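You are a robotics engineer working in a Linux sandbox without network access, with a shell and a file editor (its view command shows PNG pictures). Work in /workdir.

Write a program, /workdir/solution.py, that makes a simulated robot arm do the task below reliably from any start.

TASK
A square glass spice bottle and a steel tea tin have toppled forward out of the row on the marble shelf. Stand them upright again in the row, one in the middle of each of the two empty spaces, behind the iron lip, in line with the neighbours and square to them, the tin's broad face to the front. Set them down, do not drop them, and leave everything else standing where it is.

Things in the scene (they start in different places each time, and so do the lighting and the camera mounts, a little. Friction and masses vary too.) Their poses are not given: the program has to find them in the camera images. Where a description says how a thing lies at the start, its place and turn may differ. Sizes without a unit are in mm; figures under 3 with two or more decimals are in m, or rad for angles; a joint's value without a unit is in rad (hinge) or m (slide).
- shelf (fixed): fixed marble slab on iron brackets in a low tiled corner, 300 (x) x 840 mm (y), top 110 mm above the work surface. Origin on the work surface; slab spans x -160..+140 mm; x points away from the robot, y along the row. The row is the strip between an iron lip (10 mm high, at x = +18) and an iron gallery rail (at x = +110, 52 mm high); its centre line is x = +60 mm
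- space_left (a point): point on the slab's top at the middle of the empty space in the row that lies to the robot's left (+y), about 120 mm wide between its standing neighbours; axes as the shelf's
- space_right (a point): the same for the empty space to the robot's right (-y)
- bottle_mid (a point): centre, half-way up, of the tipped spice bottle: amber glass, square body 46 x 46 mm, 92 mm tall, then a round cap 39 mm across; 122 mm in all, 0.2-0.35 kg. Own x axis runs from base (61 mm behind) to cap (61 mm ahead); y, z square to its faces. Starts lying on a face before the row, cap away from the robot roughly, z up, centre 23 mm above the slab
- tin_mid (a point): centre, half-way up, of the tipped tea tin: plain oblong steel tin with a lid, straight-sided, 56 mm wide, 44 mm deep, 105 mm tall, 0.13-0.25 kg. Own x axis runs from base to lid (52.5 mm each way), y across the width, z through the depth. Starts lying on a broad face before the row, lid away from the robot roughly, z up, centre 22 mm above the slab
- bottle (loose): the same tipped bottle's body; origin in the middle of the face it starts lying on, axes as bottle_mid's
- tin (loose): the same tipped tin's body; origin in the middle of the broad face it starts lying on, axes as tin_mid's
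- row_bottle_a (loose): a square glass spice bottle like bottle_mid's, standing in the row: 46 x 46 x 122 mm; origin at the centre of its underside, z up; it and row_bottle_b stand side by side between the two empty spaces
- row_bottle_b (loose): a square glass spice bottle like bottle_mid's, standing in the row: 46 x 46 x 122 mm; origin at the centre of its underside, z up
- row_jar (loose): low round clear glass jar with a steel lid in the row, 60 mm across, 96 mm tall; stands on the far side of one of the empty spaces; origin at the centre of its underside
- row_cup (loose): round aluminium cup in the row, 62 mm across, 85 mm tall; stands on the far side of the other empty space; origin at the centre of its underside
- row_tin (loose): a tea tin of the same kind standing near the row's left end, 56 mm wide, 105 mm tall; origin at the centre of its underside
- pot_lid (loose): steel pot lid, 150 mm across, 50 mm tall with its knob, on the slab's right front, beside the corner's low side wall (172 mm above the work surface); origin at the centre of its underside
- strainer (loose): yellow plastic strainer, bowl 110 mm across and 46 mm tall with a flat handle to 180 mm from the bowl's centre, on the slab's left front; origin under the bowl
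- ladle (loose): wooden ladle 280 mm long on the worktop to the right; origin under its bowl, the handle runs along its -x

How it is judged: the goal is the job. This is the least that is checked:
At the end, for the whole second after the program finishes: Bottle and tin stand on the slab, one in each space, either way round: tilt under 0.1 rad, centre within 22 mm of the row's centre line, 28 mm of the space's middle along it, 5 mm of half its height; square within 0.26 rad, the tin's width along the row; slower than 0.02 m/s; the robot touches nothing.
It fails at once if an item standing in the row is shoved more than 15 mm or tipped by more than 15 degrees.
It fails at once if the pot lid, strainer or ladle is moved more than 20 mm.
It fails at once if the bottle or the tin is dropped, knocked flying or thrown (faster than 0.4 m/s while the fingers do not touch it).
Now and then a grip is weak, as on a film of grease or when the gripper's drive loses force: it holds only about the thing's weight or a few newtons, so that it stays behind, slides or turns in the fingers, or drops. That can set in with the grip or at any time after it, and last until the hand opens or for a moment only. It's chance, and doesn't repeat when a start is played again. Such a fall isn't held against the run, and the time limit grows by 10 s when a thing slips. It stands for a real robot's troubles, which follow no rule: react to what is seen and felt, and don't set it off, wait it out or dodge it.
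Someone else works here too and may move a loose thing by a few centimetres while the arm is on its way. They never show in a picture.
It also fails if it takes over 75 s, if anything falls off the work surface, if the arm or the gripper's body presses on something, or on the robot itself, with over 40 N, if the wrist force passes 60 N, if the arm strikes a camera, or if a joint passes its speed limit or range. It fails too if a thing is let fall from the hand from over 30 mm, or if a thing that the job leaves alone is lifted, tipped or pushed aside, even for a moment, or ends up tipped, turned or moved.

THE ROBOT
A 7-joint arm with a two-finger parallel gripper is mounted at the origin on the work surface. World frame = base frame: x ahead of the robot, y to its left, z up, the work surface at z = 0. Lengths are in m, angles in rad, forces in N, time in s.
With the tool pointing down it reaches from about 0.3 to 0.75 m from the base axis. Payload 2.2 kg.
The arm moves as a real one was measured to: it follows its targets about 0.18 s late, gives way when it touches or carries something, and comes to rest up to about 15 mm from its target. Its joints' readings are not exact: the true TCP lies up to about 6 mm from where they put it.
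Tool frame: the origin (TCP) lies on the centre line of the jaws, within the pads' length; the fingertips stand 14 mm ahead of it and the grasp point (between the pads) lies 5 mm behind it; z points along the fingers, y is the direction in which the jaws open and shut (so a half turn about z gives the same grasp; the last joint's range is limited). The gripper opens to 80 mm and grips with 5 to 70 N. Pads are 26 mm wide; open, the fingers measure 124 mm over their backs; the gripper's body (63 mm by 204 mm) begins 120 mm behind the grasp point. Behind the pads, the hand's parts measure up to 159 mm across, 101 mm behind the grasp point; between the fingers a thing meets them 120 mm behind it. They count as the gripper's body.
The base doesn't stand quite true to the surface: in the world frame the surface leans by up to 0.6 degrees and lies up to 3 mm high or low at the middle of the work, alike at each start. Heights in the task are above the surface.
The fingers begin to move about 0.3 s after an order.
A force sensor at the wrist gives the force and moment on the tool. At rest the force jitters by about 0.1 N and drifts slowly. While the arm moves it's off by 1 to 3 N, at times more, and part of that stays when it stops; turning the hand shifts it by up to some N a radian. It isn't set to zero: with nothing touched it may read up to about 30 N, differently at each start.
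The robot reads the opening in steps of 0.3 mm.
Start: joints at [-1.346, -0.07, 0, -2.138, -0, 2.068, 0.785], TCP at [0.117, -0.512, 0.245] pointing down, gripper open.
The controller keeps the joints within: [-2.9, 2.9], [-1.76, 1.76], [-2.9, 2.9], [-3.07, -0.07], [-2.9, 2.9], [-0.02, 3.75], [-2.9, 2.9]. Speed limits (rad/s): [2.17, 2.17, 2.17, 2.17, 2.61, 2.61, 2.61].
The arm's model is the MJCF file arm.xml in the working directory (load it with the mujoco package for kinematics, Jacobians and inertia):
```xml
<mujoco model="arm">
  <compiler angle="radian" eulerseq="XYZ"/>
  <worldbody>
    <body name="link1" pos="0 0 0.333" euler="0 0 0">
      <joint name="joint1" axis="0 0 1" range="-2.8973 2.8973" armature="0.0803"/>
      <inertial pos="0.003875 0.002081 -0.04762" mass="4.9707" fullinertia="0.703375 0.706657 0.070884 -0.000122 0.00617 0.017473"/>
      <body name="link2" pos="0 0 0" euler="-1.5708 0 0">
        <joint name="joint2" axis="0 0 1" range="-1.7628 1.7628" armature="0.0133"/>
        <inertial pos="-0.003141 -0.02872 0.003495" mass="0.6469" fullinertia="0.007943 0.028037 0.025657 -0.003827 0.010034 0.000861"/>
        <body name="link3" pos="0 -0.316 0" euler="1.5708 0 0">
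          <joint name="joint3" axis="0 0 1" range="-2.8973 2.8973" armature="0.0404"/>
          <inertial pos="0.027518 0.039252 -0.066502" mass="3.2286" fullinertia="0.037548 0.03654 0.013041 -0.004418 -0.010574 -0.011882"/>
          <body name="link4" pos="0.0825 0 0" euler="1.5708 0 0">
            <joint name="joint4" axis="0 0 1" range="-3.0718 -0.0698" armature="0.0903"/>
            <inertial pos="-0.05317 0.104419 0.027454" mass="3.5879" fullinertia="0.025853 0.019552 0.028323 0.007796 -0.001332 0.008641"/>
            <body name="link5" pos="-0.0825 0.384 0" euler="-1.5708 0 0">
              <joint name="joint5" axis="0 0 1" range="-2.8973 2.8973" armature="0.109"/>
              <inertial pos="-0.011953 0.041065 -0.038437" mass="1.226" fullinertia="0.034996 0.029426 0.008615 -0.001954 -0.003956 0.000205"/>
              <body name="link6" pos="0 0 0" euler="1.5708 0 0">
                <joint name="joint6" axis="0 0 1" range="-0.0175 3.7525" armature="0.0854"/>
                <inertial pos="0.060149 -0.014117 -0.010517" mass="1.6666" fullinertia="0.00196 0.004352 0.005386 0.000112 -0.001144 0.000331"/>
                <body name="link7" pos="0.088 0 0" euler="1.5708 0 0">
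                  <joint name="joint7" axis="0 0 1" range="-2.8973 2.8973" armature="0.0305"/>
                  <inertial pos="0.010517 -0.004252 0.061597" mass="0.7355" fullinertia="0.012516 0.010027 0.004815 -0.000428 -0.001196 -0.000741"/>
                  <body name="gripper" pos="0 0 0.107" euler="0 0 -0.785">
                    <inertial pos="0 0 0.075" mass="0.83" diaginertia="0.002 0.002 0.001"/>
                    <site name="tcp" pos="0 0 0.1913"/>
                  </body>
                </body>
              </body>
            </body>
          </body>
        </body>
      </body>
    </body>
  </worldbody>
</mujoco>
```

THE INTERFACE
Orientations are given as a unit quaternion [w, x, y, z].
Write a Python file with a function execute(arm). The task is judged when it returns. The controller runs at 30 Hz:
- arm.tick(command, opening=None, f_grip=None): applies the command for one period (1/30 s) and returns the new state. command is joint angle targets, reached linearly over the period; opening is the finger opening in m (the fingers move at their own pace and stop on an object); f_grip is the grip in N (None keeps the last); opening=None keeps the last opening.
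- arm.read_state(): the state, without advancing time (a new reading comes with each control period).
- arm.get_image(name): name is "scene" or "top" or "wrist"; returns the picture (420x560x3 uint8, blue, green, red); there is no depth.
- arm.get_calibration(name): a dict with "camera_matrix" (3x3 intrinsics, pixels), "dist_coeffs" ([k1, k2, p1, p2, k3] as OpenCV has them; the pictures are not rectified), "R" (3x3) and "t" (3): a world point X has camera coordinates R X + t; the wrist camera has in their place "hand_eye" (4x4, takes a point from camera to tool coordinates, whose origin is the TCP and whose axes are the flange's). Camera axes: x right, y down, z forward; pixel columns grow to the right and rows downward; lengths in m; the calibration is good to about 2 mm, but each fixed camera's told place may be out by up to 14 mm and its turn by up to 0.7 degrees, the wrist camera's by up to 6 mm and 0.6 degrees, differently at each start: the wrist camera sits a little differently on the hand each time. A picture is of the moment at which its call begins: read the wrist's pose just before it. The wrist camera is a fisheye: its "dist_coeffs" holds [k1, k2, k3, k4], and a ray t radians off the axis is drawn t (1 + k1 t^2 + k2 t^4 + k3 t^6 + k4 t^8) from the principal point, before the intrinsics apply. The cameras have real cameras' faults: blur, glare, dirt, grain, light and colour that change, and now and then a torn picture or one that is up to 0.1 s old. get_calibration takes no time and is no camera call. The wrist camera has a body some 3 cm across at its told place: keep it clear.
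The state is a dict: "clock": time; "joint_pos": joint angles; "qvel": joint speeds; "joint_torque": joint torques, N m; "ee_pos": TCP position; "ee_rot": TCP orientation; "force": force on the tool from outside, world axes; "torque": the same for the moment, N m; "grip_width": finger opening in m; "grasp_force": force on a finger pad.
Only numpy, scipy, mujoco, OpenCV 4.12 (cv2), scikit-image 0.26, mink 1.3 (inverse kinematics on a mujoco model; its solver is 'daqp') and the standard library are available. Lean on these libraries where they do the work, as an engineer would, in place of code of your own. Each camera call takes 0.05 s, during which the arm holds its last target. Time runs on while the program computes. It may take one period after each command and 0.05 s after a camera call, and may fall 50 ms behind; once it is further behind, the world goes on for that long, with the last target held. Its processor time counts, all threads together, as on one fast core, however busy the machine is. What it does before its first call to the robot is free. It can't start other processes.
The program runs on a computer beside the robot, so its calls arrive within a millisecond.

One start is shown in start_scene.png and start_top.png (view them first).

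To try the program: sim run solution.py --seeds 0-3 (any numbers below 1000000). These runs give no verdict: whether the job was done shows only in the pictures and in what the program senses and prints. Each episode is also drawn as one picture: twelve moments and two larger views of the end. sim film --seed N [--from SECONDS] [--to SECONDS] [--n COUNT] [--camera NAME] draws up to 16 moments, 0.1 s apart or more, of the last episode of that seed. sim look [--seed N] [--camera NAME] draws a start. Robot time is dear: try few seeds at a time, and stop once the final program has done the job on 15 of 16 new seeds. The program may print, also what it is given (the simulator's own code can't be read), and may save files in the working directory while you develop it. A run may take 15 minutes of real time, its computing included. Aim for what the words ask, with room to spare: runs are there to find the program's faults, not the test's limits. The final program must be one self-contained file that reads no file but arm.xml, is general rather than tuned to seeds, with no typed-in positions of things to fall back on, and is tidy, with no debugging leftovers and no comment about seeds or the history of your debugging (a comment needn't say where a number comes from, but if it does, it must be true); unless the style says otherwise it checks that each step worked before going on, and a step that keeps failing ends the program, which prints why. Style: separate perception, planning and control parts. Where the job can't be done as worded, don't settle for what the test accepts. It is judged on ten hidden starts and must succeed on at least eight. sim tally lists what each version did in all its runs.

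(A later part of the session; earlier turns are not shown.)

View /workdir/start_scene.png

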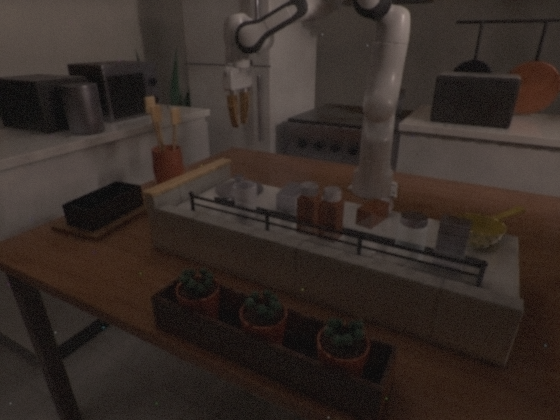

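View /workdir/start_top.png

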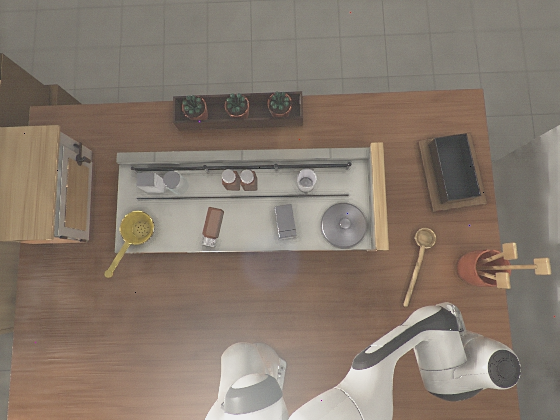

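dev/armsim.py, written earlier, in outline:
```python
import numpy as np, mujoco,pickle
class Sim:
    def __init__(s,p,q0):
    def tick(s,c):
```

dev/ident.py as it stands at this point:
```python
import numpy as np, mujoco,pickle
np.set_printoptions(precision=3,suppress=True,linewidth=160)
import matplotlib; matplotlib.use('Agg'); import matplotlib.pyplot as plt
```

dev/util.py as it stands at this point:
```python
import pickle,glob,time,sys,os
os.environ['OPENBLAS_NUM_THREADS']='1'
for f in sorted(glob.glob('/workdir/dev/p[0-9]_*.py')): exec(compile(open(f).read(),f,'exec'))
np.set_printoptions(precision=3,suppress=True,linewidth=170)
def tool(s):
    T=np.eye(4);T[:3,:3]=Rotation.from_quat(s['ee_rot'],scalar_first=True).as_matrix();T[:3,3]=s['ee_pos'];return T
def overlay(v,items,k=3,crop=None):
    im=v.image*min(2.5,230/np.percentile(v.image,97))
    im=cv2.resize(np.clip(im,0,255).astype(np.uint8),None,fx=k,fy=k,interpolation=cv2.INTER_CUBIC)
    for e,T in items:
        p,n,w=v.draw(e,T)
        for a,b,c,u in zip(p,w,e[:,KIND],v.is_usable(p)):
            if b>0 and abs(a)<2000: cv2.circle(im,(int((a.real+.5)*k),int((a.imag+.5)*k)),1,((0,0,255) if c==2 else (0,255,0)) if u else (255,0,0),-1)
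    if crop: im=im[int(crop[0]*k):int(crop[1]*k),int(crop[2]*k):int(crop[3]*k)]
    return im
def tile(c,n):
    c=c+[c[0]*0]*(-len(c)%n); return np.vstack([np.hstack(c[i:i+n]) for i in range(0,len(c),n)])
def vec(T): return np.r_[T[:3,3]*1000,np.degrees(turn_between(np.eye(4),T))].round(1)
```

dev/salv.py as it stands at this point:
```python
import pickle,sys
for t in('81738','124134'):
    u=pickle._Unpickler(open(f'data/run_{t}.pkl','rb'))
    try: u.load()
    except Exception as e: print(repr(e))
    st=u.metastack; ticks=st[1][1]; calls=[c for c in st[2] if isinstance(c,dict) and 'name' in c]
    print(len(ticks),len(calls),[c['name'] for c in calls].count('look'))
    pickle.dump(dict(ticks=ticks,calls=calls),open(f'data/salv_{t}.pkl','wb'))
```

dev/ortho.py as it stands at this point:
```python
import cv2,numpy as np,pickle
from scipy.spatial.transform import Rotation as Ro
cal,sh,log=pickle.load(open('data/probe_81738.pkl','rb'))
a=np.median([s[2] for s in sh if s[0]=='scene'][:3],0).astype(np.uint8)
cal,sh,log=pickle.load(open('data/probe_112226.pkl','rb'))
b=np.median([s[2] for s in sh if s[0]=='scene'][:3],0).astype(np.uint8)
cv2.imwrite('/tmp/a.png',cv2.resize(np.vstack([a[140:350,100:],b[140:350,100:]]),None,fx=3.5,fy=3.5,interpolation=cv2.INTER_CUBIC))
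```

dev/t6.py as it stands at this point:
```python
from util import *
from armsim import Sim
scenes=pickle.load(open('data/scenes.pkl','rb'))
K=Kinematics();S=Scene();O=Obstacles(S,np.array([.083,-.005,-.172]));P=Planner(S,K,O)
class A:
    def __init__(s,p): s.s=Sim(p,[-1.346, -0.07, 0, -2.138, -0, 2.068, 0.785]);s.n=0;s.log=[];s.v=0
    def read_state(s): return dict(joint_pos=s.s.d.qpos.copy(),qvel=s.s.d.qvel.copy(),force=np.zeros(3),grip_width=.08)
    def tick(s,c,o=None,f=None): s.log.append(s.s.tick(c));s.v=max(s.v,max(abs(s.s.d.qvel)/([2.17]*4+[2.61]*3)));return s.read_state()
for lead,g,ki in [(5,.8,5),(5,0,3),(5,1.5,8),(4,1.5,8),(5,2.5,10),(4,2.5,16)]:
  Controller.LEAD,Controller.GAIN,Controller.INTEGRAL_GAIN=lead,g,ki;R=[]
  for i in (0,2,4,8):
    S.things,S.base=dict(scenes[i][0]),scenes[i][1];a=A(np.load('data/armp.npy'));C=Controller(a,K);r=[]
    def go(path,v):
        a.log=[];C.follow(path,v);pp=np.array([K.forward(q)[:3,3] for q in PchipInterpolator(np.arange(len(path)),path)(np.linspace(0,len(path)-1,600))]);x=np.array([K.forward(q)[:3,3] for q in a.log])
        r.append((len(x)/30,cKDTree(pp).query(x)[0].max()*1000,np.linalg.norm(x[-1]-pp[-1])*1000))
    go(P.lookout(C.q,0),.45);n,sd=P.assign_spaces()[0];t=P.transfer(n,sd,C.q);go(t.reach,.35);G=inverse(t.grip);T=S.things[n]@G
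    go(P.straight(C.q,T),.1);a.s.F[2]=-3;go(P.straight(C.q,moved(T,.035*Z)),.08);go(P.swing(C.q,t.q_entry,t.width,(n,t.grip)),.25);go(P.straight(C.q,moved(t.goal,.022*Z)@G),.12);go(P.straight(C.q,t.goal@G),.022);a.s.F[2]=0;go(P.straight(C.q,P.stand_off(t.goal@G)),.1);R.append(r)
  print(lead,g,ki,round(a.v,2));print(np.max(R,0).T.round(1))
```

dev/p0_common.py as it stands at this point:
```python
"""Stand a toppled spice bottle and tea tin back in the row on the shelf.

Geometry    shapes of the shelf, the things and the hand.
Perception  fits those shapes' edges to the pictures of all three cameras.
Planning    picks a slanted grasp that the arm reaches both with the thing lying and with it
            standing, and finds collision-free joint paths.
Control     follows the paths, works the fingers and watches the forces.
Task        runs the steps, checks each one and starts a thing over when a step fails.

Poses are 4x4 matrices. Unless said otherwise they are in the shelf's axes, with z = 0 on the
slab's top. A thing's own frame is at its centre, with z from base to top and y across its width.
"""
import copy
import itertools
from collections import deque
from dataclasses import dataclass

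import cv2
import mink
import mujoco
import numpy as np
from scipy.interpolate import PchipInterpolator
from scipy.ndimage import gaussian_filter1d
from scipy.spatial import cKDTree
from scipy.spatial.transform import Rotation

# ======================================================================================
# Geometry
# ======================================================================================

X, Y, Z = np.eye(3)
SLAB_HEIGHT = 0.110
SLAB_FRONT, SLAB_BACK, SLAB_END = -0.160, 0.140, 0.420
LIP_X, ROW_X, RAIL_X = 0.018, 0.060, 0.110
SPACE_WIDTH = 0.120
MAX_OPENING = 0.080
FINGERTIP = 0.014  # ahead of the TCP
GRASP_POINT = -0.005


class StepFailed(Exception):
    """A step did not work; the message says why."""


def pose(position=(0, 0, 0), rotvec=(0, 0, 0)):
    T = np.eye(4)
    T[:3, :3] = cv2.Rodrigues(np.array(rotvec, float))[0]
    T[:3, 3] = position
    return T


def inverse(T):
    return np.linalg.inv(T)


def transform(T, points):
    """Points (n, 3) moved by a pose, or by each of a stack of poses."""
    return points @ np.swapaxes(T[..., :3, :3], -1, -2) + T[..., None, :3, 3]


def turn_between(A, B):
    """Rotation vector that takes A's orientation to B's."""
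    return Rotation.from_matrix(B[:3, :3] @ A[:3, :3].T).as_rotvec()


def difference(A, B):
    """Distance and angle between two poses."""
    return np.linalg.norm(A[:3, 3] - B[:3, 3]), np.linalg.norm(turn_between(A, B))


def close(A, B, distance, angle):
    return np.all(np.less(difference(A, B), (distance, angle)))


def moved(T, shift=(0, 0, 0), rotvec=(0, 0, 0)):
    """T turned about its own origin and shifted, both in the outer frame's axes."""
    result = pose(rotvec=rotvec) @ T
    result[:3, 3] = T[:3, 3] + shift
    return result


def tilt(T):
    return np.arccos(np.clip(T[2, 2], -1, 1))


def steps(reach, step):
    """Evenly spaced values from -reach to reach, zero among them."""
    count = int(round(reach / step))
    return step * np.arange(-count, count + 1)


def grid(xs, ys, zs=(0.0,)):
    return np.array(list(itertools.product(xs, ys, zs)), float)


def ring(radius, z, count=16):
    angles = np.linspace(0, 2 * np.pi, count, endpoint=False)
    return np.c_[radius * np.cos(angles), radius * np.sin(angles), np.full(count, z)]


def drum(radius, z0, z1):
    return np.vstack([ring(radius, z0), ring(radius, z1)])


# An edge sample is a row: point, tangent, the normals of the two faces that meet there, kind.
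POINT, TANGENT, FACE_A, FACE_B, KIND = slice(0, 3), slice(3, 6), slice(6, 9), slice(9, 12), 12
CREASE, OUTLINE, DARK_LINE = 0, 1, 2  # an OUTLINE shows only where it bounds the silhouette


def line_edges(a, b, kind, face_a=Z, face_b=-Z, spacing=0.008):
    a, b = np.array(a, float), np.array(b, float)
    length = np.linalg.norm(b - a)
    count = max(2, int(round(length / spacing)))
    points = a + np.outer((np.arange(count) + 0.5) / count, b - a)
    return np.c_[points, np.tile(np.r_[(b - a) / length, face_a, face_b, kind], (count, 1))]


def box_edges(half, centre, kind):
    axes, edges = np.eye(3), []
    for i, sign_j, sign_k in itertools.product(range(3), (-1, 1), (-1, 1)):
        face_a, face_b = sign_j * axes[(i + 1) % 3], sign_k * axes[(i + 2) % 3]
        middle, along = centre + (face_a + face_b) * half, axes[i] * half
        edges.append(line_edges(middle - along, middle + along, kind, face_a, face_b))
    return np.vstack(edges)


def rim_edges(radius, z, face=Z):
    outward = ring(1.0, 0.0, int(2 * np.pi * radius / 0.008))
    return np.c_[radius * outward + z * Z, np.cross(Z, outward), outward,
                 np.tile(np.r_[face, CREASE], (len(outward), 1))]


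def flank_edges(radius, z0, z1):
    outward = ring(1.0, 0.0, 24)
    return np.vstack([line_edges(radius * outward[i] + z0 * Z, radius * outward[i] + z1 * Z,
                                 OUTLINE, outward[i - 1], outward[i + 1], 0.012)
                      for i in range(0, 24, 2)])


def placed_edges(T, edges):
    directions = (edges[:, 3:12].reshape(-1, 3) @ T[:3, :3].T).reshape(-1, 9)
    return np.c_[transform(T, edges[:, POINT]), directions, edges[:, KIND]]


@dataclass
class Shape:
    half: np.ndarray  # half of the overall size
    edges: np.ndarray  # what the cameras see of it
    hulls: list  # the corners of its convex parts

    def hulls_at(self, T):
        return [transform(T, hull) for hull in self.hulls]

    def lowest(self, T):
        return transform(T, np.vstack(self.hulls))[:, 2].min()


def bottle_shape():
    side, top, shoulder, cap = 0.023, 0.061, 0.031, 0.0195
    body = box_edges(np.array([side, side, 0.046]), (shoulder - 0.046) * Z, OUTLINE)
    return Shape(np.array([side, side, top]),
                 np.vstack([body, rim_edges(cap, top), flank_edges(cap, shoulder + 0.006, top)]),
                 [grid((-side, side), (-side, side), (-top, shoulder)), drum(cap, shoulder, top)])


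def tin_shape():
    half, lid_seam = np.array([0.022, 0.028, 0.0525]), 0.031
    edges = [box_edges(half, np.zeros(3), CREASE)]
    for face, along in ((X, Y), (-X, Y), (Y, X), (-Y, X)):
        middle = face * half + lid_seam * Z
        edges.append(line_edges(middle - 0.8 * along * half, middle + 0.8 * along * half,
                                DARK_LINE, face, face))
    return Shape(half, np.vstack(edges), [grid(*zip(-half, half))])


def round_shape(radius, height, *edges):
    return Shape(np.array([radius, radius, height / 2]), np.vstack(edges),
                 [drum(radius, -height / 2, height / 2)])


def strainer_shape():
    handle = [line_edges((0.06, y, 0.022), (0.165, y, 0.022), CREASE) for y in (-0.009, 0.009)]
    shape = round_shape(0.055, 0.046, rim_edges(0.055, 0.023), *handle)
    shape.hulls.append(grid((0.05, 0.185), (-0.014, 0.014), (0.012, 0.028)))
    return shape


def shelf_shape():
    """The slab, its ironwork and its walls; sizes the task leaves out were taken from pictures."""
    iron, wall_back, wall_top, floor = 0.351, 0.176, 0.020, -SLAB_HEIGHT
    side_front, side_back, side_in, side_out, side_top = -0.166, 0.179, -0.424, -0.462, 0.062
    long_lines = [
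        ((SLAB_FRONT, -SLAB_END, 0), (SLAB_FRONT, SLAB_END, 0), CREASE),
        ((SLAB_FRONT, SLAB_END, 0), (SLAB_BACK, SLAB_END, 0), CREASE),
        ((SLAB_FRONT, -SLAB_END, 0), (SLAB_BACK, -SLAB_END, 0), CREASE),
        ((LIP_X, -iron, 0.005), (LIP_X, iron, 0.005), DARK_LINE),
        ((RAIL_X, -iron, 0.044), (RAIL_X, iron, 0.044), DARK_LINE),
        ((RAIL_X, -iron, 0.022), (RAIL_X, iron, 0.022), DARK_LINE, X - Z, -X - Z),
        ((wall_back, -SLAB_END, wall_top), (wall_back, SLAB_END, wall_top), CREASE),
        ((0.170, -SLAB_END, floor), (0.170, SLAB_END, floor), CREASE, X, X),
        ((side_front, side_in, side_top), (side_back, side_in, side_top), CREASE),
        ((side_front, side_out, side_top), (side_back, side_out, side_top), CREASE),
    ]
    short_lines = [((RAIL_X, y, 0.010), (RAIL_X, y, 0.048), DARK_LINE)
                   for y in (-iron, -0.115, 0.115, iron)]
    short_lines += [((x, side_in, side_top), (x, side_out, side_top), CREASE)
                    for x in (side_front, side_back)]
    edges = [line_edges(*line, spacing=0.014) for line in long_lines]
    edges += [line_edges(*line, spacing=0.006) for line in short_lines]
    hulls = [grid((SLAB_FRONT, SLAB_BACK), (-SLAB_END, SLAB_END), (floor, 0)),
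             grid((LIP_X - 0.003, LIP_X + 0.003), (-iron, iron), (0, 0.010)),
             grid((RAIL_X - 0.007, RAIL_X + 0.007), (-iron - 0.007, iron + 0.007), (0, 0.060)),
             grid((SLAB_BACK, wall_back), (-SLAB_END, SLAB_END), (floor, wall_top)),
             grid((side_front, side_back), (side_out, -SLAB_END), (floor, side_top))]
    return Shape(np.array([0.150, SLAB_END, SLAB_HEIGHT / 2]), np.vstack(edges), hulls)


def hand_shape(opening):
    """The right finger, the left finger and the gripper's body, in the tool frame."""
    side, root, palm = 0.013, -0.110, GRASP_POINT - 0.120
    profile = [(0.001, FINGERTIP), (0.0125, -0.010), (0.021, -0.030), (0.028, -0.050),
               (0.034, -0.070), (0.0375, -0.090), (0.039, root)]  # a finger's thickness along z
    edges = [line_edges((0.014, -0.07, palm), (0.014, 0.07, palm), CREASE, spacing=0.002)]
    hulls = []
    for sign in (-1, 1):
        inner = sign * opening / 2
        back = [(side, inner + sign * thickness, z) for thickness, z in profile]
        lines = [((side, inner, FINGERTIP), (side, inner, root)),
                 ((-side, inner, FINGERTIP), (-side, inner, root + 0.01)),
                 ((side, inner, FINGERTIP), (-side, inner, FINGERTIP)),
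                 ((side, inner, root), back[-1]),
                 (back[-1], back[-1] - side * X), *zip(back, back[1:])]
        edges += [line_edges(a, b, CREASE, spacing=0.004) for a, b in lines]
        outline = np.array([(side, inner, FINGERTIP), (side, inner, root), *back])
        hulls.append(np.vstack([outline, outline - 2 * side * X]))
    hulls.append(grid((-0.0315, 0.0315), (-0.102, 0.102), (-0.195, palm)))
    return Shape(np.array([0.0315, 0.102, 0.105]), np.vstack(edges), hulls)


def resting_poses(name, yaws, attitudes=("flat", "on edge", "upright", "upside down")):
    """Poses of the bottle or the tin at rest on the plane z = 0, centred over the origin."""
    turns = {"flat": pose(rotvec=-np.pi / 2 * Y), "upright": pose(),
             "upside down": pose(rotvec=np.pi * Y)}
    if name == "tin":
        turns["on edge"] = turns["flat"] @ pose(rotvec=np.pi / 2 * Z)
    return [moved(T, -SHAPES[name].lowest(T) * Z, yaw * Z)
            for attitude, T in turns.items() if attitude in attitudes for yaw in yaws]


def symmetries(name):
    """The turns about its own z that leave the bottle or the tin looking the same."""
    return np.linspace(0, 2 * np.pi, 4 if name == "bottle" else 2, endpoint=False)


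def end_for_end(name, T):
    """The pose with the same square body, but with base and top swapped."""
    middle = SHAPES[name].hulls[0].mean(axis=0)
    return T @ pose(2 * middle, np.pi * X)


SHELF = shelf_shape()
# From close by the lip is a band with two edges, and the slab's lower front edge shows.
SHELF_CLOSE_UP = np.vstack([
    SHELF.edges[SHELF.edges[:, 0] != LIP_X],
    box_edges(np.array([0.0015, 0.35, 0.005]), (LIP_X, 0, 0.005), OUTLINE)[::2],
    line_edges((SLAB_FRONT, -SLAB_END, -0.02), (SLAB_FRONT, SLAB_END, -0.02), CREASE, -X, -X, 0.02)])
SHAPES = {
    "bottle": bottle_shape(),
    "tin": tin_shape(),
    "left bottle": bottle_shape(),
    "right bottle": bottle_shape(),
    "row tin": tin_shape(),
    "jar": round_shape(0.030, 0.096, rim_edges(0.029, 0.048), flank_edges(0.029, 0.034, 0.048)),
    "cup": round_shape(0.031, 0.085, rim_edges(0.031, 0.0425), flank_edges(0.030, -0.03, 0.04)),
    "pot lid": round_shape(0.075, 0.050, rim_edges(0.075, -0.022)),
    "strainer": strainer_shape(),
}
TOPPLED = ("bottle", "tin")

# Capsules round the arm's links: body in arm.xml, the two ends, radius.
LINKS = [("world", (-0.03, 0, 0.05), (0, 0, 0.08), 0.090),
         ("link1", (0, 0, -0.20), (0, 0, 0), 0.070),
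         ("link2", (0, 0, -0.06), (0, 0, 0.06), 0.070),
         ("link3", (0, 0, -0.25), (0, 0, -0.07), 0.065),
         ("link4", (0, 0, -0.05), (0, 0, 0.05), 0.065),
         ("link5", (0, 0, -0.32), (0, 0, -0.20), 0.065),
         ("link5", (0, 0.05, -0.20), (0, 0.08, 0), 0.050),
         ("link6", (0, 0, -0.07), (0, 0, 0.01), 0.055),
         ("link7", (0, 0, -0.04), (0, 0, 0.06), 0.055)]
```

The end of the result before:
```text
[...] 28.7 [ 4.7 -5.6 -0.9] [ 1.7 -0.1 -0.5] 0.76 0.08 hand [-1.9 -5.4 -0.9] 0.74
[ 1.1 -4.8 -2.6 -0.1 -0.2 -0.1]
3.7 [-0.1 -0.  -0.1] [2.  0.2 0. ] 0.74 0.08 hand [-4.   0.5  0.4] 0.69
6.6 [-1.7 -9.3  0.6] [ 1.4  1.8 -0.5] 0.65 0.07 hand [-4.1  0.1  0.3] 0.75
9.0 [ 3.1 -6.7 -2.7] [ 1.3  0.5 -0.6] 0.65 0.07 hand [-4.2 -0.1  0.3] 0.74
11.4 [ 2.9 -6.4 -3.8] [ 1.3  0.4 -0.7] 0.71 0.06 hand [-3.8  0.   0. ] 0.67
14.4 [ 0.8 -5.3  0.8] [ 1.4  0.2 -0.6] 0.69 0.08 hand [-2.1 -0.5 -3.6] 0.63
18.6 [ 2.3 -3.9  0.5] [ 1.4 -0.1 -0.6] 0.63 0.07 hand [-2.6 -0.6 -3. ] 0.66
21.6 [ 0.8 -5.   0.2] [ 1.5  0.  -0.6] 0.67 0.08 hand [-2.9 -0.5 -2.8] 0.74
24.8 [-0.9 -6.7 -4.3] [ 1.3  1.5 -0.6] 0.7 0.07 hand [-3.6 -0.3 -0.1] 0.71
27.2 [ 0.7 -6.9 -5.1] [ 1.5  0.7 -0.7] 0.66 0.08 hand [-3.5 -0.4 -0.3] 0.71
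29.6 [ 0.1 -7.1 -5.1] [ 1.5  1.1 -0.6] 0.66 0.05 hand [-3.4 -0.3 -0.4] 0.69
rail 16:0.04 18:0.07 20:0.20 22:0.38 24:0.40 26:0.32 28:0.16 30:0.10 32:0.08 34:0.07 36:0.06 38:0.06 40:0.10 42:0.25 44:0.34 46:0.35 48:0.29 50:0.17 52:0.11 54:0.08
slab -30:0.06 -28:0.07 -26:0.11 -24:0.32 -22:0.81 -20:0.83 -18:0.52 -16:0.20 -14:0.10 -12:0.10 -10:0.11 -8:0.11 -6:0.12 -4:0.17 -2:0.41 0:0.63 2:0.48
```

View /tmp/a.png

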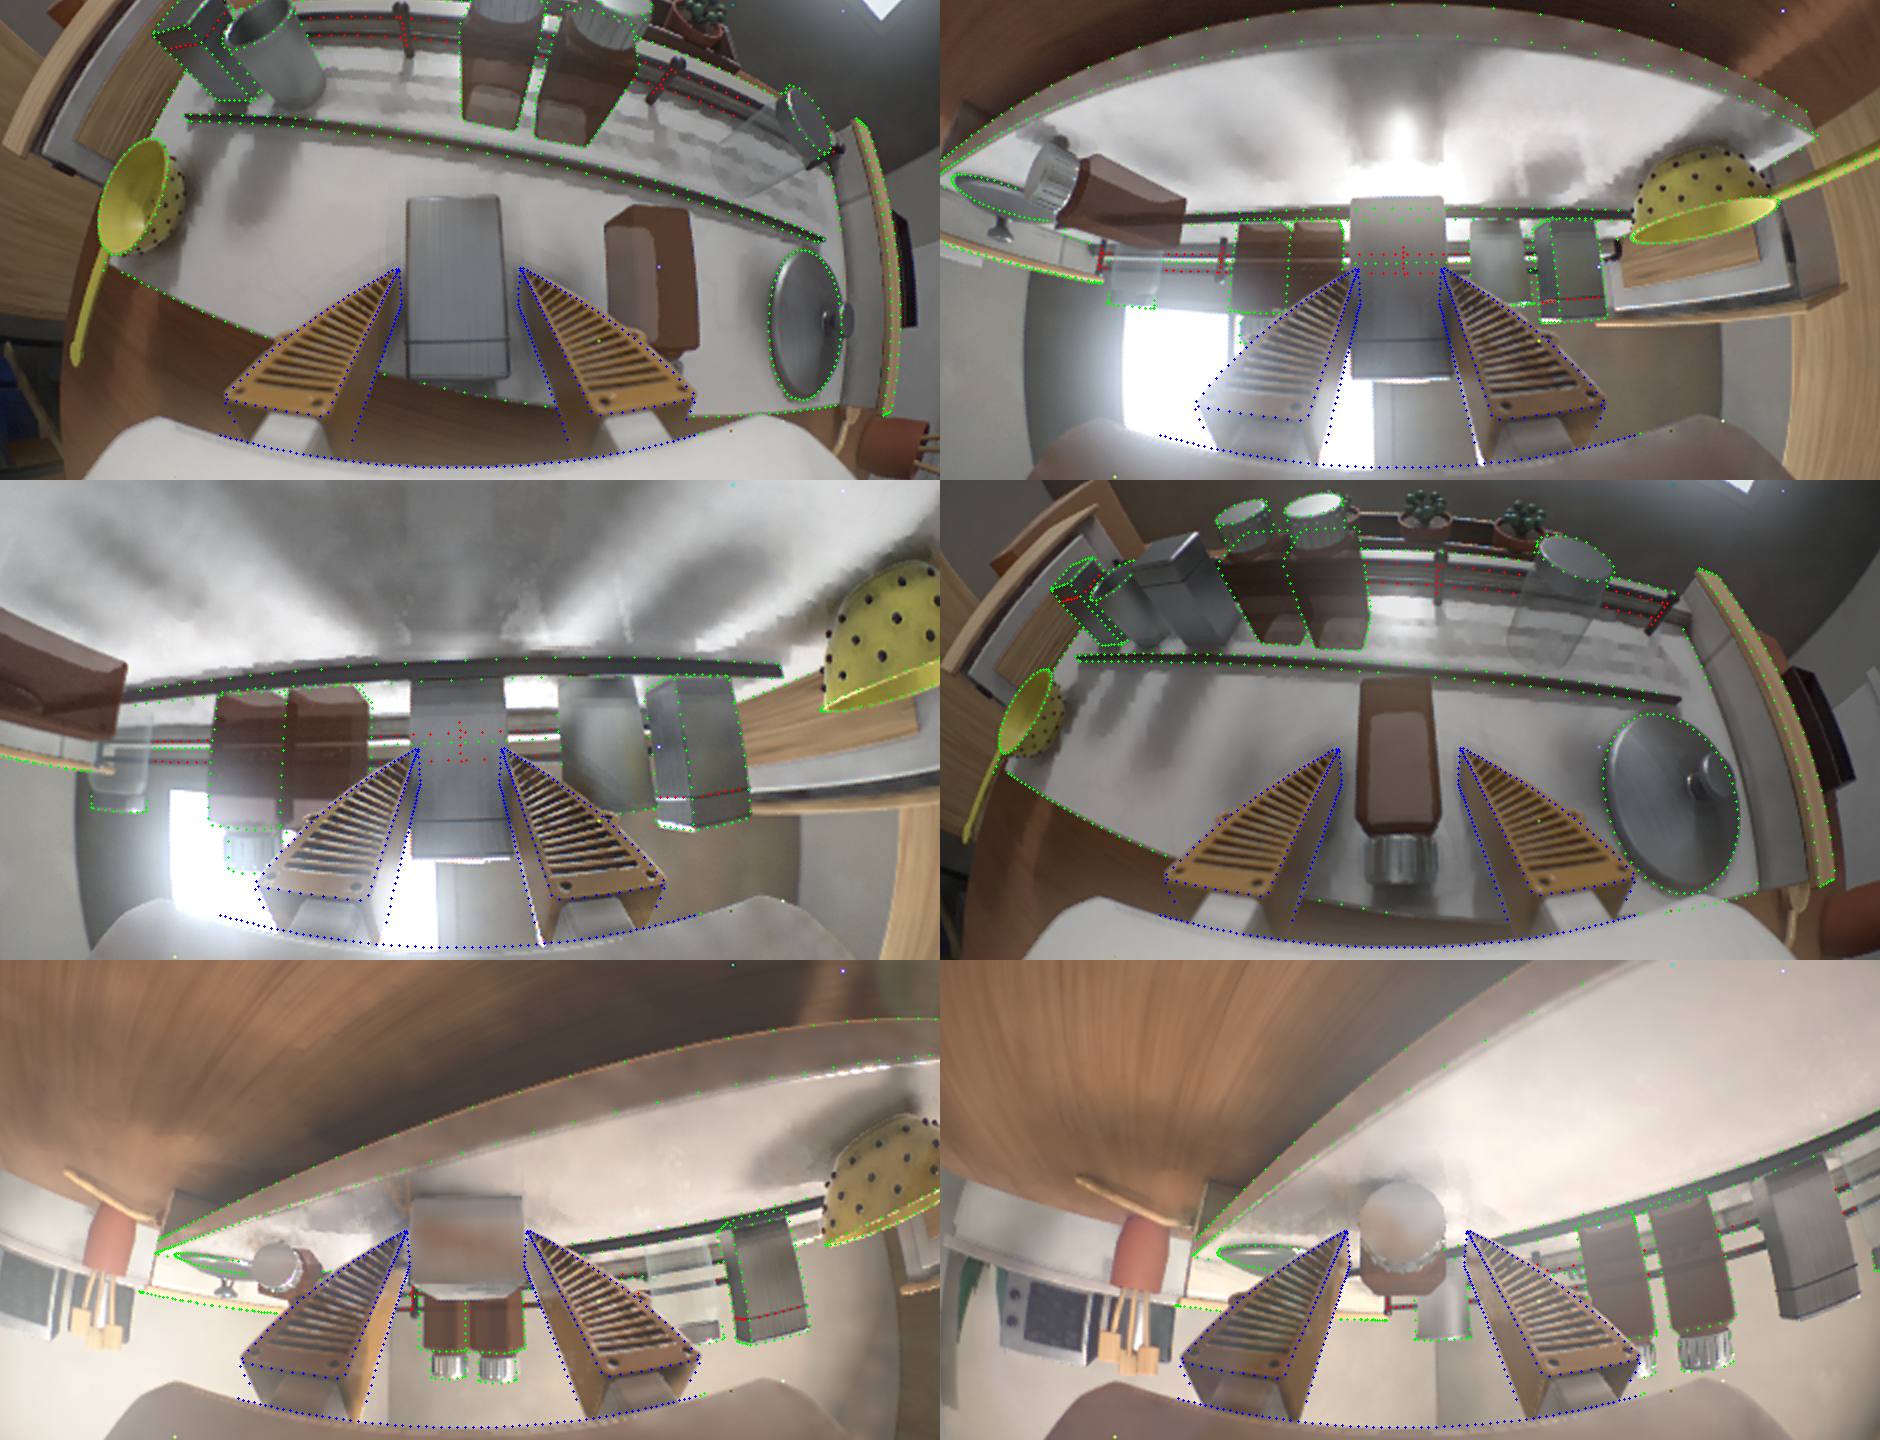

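```bash
cd /workdir; sed -i 's/0.044), (RAIL_X, iron, 0.044)/0.045), (RAIL_X, iron, 0.045)/; s/0.022), (RAIL_X, iron, 0.022)/0.023), (RAIL_X, iron, 0.023)/' dev/p0_common.py
cat > dev/ident.py <<'E'
import os;os.environ['OPENBLAS_NUM_THREADS']='1'
from armsim import *
from scipy.optimize import least_squares
from multiprocessing import Pool
logs=[pickle.load(open(f'data/salv_{t}.pkl','rb'))['ticks'][:400] for t in('81738','124134')]+[pickle.load(open('data/probe_81738.pkl','rb'))[2][:260]]
p0=np.r_[.5,1,.5,1,.8,.4,.4,1.5,1.2,1.2,1.2,1,1,.5,[0.]*7]
def f(p):
    r=[]
    for log in logs:
        s=Sim(p,log[0][1]['joint_pos']);t=log[0][1]['clock']-1/30
        for c,st in log:
            for k in range(int(round((st['clock']-t)*30))-1): s.tick(s.h[-1])
            s.F[2]=-1.9*(st['grasp_force']>10)
            t=st['clock'];r.append(s.tick(c)-st['joint_pos'])
    return np.r_[np.ravel(r),(p-p0)*.005]
with Pool(4) as pool:
    def jac(p): r=pool.map(f,[p]+list(p+.03*np.eye(21)));return (np.array(r[1:])-r[0]).T/.03
    r=least_squares(f,p0,jac,max_nfev=14)
print(r.x,r.fun[:-21].reshape(-1,7).std(0)*1000);np.save('data/armp.npy',r.x)
for c,s in logs[0][165:400:5]: print(round(s['clock'],1),(s['ee_pos']*1000).round(1),(c-s['joint_pos']),s['force'].round(1),round(s['grip_width']*1000,1),round(s['grasp_force']))
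E
time python3 dev/ident.py; sed -i 's/in \[(5,.8,5).*\]:/in [(5,.5,3.5),(4,.5,3.5),(4,1,4),(3,1,4),(4,1.5,6),(4,2,6),(3,2,10)]:/' dev/t6.py; python3 dev/t6.py
```

```text
[1.393 1.006 1.148 1.455 1.343 0.797 1.025 1.201 2.526 1.1   2.35  1.435 1.528 0.742 0.195 0.781 0.762 0.394 0.087 0.188 0.012] [5.449 6.69  6.731 4.129 6.096 5.411 4.493]
7.9 [429.8 136.8 148. ] [ 0.018  0.139 -0.015  0.063 -0.09   0.095  0.131] [ 1.8 -9.7 -4.4] 80.2 0
8.1 [434.3 138.6 133.9] [ 0.011  0.059 -0.013  0.037 -0.056  0.046  0.08 ] [ 1.2 -9.  -5.6] 80.2 0
8.3 [437.2 138.5 127.5] [ 0.006 -0.008 -0.012  0.011 -0.037  0.01   0.042] [ 0.9 -9.2 -5.8] 80.2 0
8.4 [438.5 138.3 128. ] [ 0.002 -0.024 -0.011 -0.003 -0.033  0.     0.03 ] [ 1.1 -9.4 -5.4] 80.2 0
8.6 [438.5 138.3 128. ] [-0.002 -0.036 -0.01  -0.012 -0.032 -0.008  0.025] [ 1.  -9.3 -5.4] 80.2 0
8.8 [438.5 138.3 128. ] [-0.006 -0.048 -0.009 -0.021 -0.031 -0.016  0.019] [ 1.  -9.4 -5.5] 80.2 0
9.2 [438.4 138.3 128. ] [-0.006 -0.048 -0.009 -0.021 -0.031 -0.016  0.019] [ 0.9 -9.3 -5.4] 80.2 0
9.4 [438.4 138.4 128. ] [-0.006 -0.048 -0.009 -0.021 -0.031 -0.016  0.019] [ 1.  -9.3 -5.3] 80.2 0
9.6 [438.4 138.4 128. ] [-0.006 -0.048 -0.009 -0.021 -0.031 -0.016  0.019] [ 1.  -9.4 -5.3] 73.8 0
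9.7 [438.4 138.3 128. ] [-0.006 -0.048 -0.009 -0.021 -0.031 -0.016  0.019] [ 1.1 -9.2 -5. ] 57.8 0
9.9 [438.5 138.2 128. ] [-0.006 -0.047 -0.009 -0.021 -0.03  -0.016  0.019] [ 1.  -9.6 -5.1] 54.4 45
10.1 [438.5 138.1 128. ] [ 0.007 -0.107 -0.012 -0.043  0.033 -0.068 -0.049] [ 1.  -8.9 -5.9] 54.4 45
10.2 [438.7 133.  131.1] [ 0.035 -0.209 -0.011 -0.071  0.132 -0.138 -0.157] [  1.6 -10.   -7.8] 54.4 45
10.4 [435.4 134.4 145.5] [ 0.018 -0.167 -0.006 -0.062  0.075 -0.092 -0.108] [ 1.8 -9.7 -7.3] 54.4 45
10.6 [427.7 137.3 156.1] [ 0.002 -0.086 -0.001 -0.035  0.047 -0.036 -0.067] [ 1.  -9.1 -7.4] 54.4 45
10.7 [424.  138.5 159.5] [ 0.002 -0.05   0.003 -0.012  0.041 -0.013 -0.053] [ 1.  -9.3 -7.5] 54.4 45
10.9 [424.2 139.4 160.7] [ 0.001 -0.045  0.004 -0.005  0.034 -0.007 -0.049] [ 1.7 -9.4 -7.2] 54.4 45
11.1 [424.1 140.4 161.4] [-0.    -0.043  0.002  0.003  0.03  -0.002 -0.048] [ 1.1 -9.3 -7.2] 54.4 45
11.2 [426.  140.7 163.9] [-0.001 -0.038  0.002  0.004  0.03   0.003 -0.046] [ 1.1 -9.2 -7.3] 54.4 45
11.9 [429.1 140.6 166.8] [ 0.001 -0.041  0.004 -0.003  0.033 -0.005 -0.052] [ 1.3 -9.6 -7.3] 54.4 45
12.0 [429.1 142.2 168.2] [ 0.049 -0.063  0.051  0.035  0.017 -0.114 -0.257] [  2.1 -11.1  -8.1] 54.4 45
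12.2 [432.2 151.  179. ] [ 0.057 -0.021  0.065  0.056 -0.052 -0.111 -0.291] [-0.8 -8.2 -6.7] 54.4 45
12.4 [438.6 166.1 195.2] [ 0.024  0.046  0.068  0.055 -0.129 -0.065 -0.316] [-0.4 -7.5 -8.2] 54.4 45
12.5 [446.4 176.6 205.5] [ 0.005  0.098  0.076  0.063 -0.172 -0.034 -0.333] [-3.5 -7.4 -8.1] 54.4 45
12.7 [456.9 189.  208.7] [ 0.008  0.104  0.069  0.061 -0.24  -0.036 -0.326] [-5.1 -8.3 -9.8] 54.4 45
12.9 [468.8 206.8 210. ] [ 0.009  0.088  0.041  0.042 -0.263 -0.043 -0.268] [ -5.2  -9.5 -13.4] 54.4 45
13.0 [478.3 221.1 205.8] [ 0.008  0.065  0.016  0.027 -0.2   -0.038 -0.165] [ -6.5 -11.3 -13.3] 54.4 45
13.2 [483.7 227.2 197. ] [ 0.012  0.031  0.006  0.021 -0.091 -0.029 -0.069] [ -5.3 -12.9 -13.9] 54.4 45
13.4 [485.7 229.5 191.1] [ 0.012 -0.     0.003  0.015 -0.027 -0.02  -0.026] [ -4.6 -14.  -14.3] 54.4 45
13.5 [485.7 231.1 190.7] [ 0.009 -0.009 -0.     0.009 -0.017 -0.018 -0.009] [ -4.9 -13.7 -13.9] 54.4 45
13.7 [485.8 231.1 190.7] [ 0.008 -0.014 -0.002  0.004 -0.014 -0.018  0.003] [ -4.7 -13.8 -13.7] 54.4 45
13.9 [485.7 231.1 190.7] [ 0.008 -0.019 -0.004 -0.001 -0.012 -0.018  0.014] [ -4.6 -13.7 -13.9] 54.4 45
14.0 [485.7 231.2 190.7] [ 0.008 -0.022 -0.005 -0.004 -0.01  -0.018  0.019] [ -4.7 -14.  -14. ] 54.4 45
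14.6 [485.8 231.2 190.7] [ 0.019 -0.004 -0.    -0.002 -0.02  -0.038  0.045] [ -4.8 -13.7 -13.8] 54.4 45
14.8 [487.7 230.9 191.5] [ 0.023  0.09  -0.02   0.077 -0.072 -0.01   0.09 ] [ -5.8 -14.1 -14.2] 54.4 45
15.0 [502.1 233.5 191.7] [ 0.014  0.116 -0.041  0.124 -0.066  0.048  0.069] [ -5.6 -14.2 -13.9] 54.4 45
15.1 [526.8 236.1 191.4] [ 0.002  0.103 -0.036  0.118 -0.058  0.069  0.062] [ -4.8 -14.3 -13.8] 54.4 45
15.3 [549.2 238.6 189.7] [-0.016  0.091 -0.017  0.107 -0.056  0.065  0.061] [ -5.2 -13.3 -15. ] 54.4 45
15.5 [568.6 239.8 187.5] [-0.021  0.078 -0.01   0.098 -0.052  0.06   0.056] [ -4.8 -14.3 -13.6] 54.4 45
15.6 [585.2 239.8 185.6] [-0.012  0.045 -0.006  0.064 -0.041  0.039  0.044] [ -4.9 -14.1 -14.5] 54.4 45
15.8 [594.1 240.5 184.2] [-0.003  0.008 -0.004  0.026 -0.034  0.019  0.032] [ -4.2 -13.6 -14.6] 54.4 45
16.0 [595.  241.5 183.6] [-0.003 -0.009 -0.003  0.01  -0.033  0.011  0.026] [ -5.3 -13.9 -14.3] 54.4 45
16.1 [594.9 241.6 183.6] [-0.003 -0.019 -0.002  0.002 -0.033  0.007  0.023] [ -5.2 -13.8 -14.1] 54.4 45
16.3 [594.9 241.5 183.5] [-0.004 -0.029 -0.002 -0.006 -0.033  0.004  0.02 ] [ -5.2 -13.9 -14.1] 54.4 45
16.5 [594.9 241.6 183.5] [-0.004 -0.033 -0.002 -0.01  -0.033  0.003  0.019] [ -5.2 -13.9 -14. ] 54.4 45
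16.6 [594.9 241.5 183.5] [-0.004 -0.035 -0.001 -0.011 -0.033  0.002  0.019] [ -5.  -13.9 -14. ] 54.4 45
16.8 [594.9 241.6 183.6] [-0.005 -0.028  0.003 -0.018 -0.049 -0.007  0.043] [ -5.2 -13.7 -14. ] 54.4 45
5 0.5 3.5 0.64
[[ 2.5  3.2  1.8  1.4  3.   1.9  1.7  1.8]
 [16.7 22.9  8.8  7.6  7.2  7.7  4.7  7.7]
 [ 1.7  2.   4.7  3.2  2.4  4.7  1.   4.5]]
4 0.5 3.5 0.64
[[ 2.8  3.2  1.8  1.4  2.9  1.9  1.7  1.8]
 [19.5 29.  10.6  9.4  8.6  7.3  6.5  8. ]
 [ 2.2  3.3  7.5  3.5  3.1  6.6  1.6  5.6]]
4 1 4 0.65
[[ 2.8  3.2  1.8  1.4  3.   1.9  1.6  1.8]
 [14.3 22.8  9.2  7.5  6.2  7.8  3.4  6.8]
 [ 3.9  3.2  4.2  3.2  2.8  3.4  1.4  4. ]]
3 1 4 0.65
[[ 2.8  3.2  1.8  1.4  3.   1.9  1.6  1.8]
 [16.3 24.  10.7  6.2  6.9  8.8  4.5  7.8]
 [ 3.5  3.4  5.   3.4  3.3  4.9  1.9  3.5]]
4 1.5 6 1.79
[[  2.8   3.2   1.8   1.4   3.    1.9   1.9   1.8]
 [ 15.4  44.4  66.8 108.5 135.7 171.7 194.5  98. ]
 [  5.3  21.7  73.6  25.9  76.4 105.2  91.7  30.6]]
4 2 6 2.12
[[  2.8   3.2   1.8   1.4   3.    1.9   1.9   1.8]
 [ 92.  182.4 182.3 198.1 247.4 216.  246.1 281.6]
 [ 86.8 178.7  98.4 190.9 162.8 116.5 208.5 239.8]]
3 2 10 2.01
[[  2.8   3.2   1.8   1.4   3.    1.9   1.9   1.8]
 [ 36.7 159.8 207.3 218.2 260.2 245.5 242.2 271.7]
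 [ 40.9 128.7 137.7 148.4 151.  205.8 228.4 206.2]]

real	1m1.844s
user	3m0.063s
sys	0m0.662s
```

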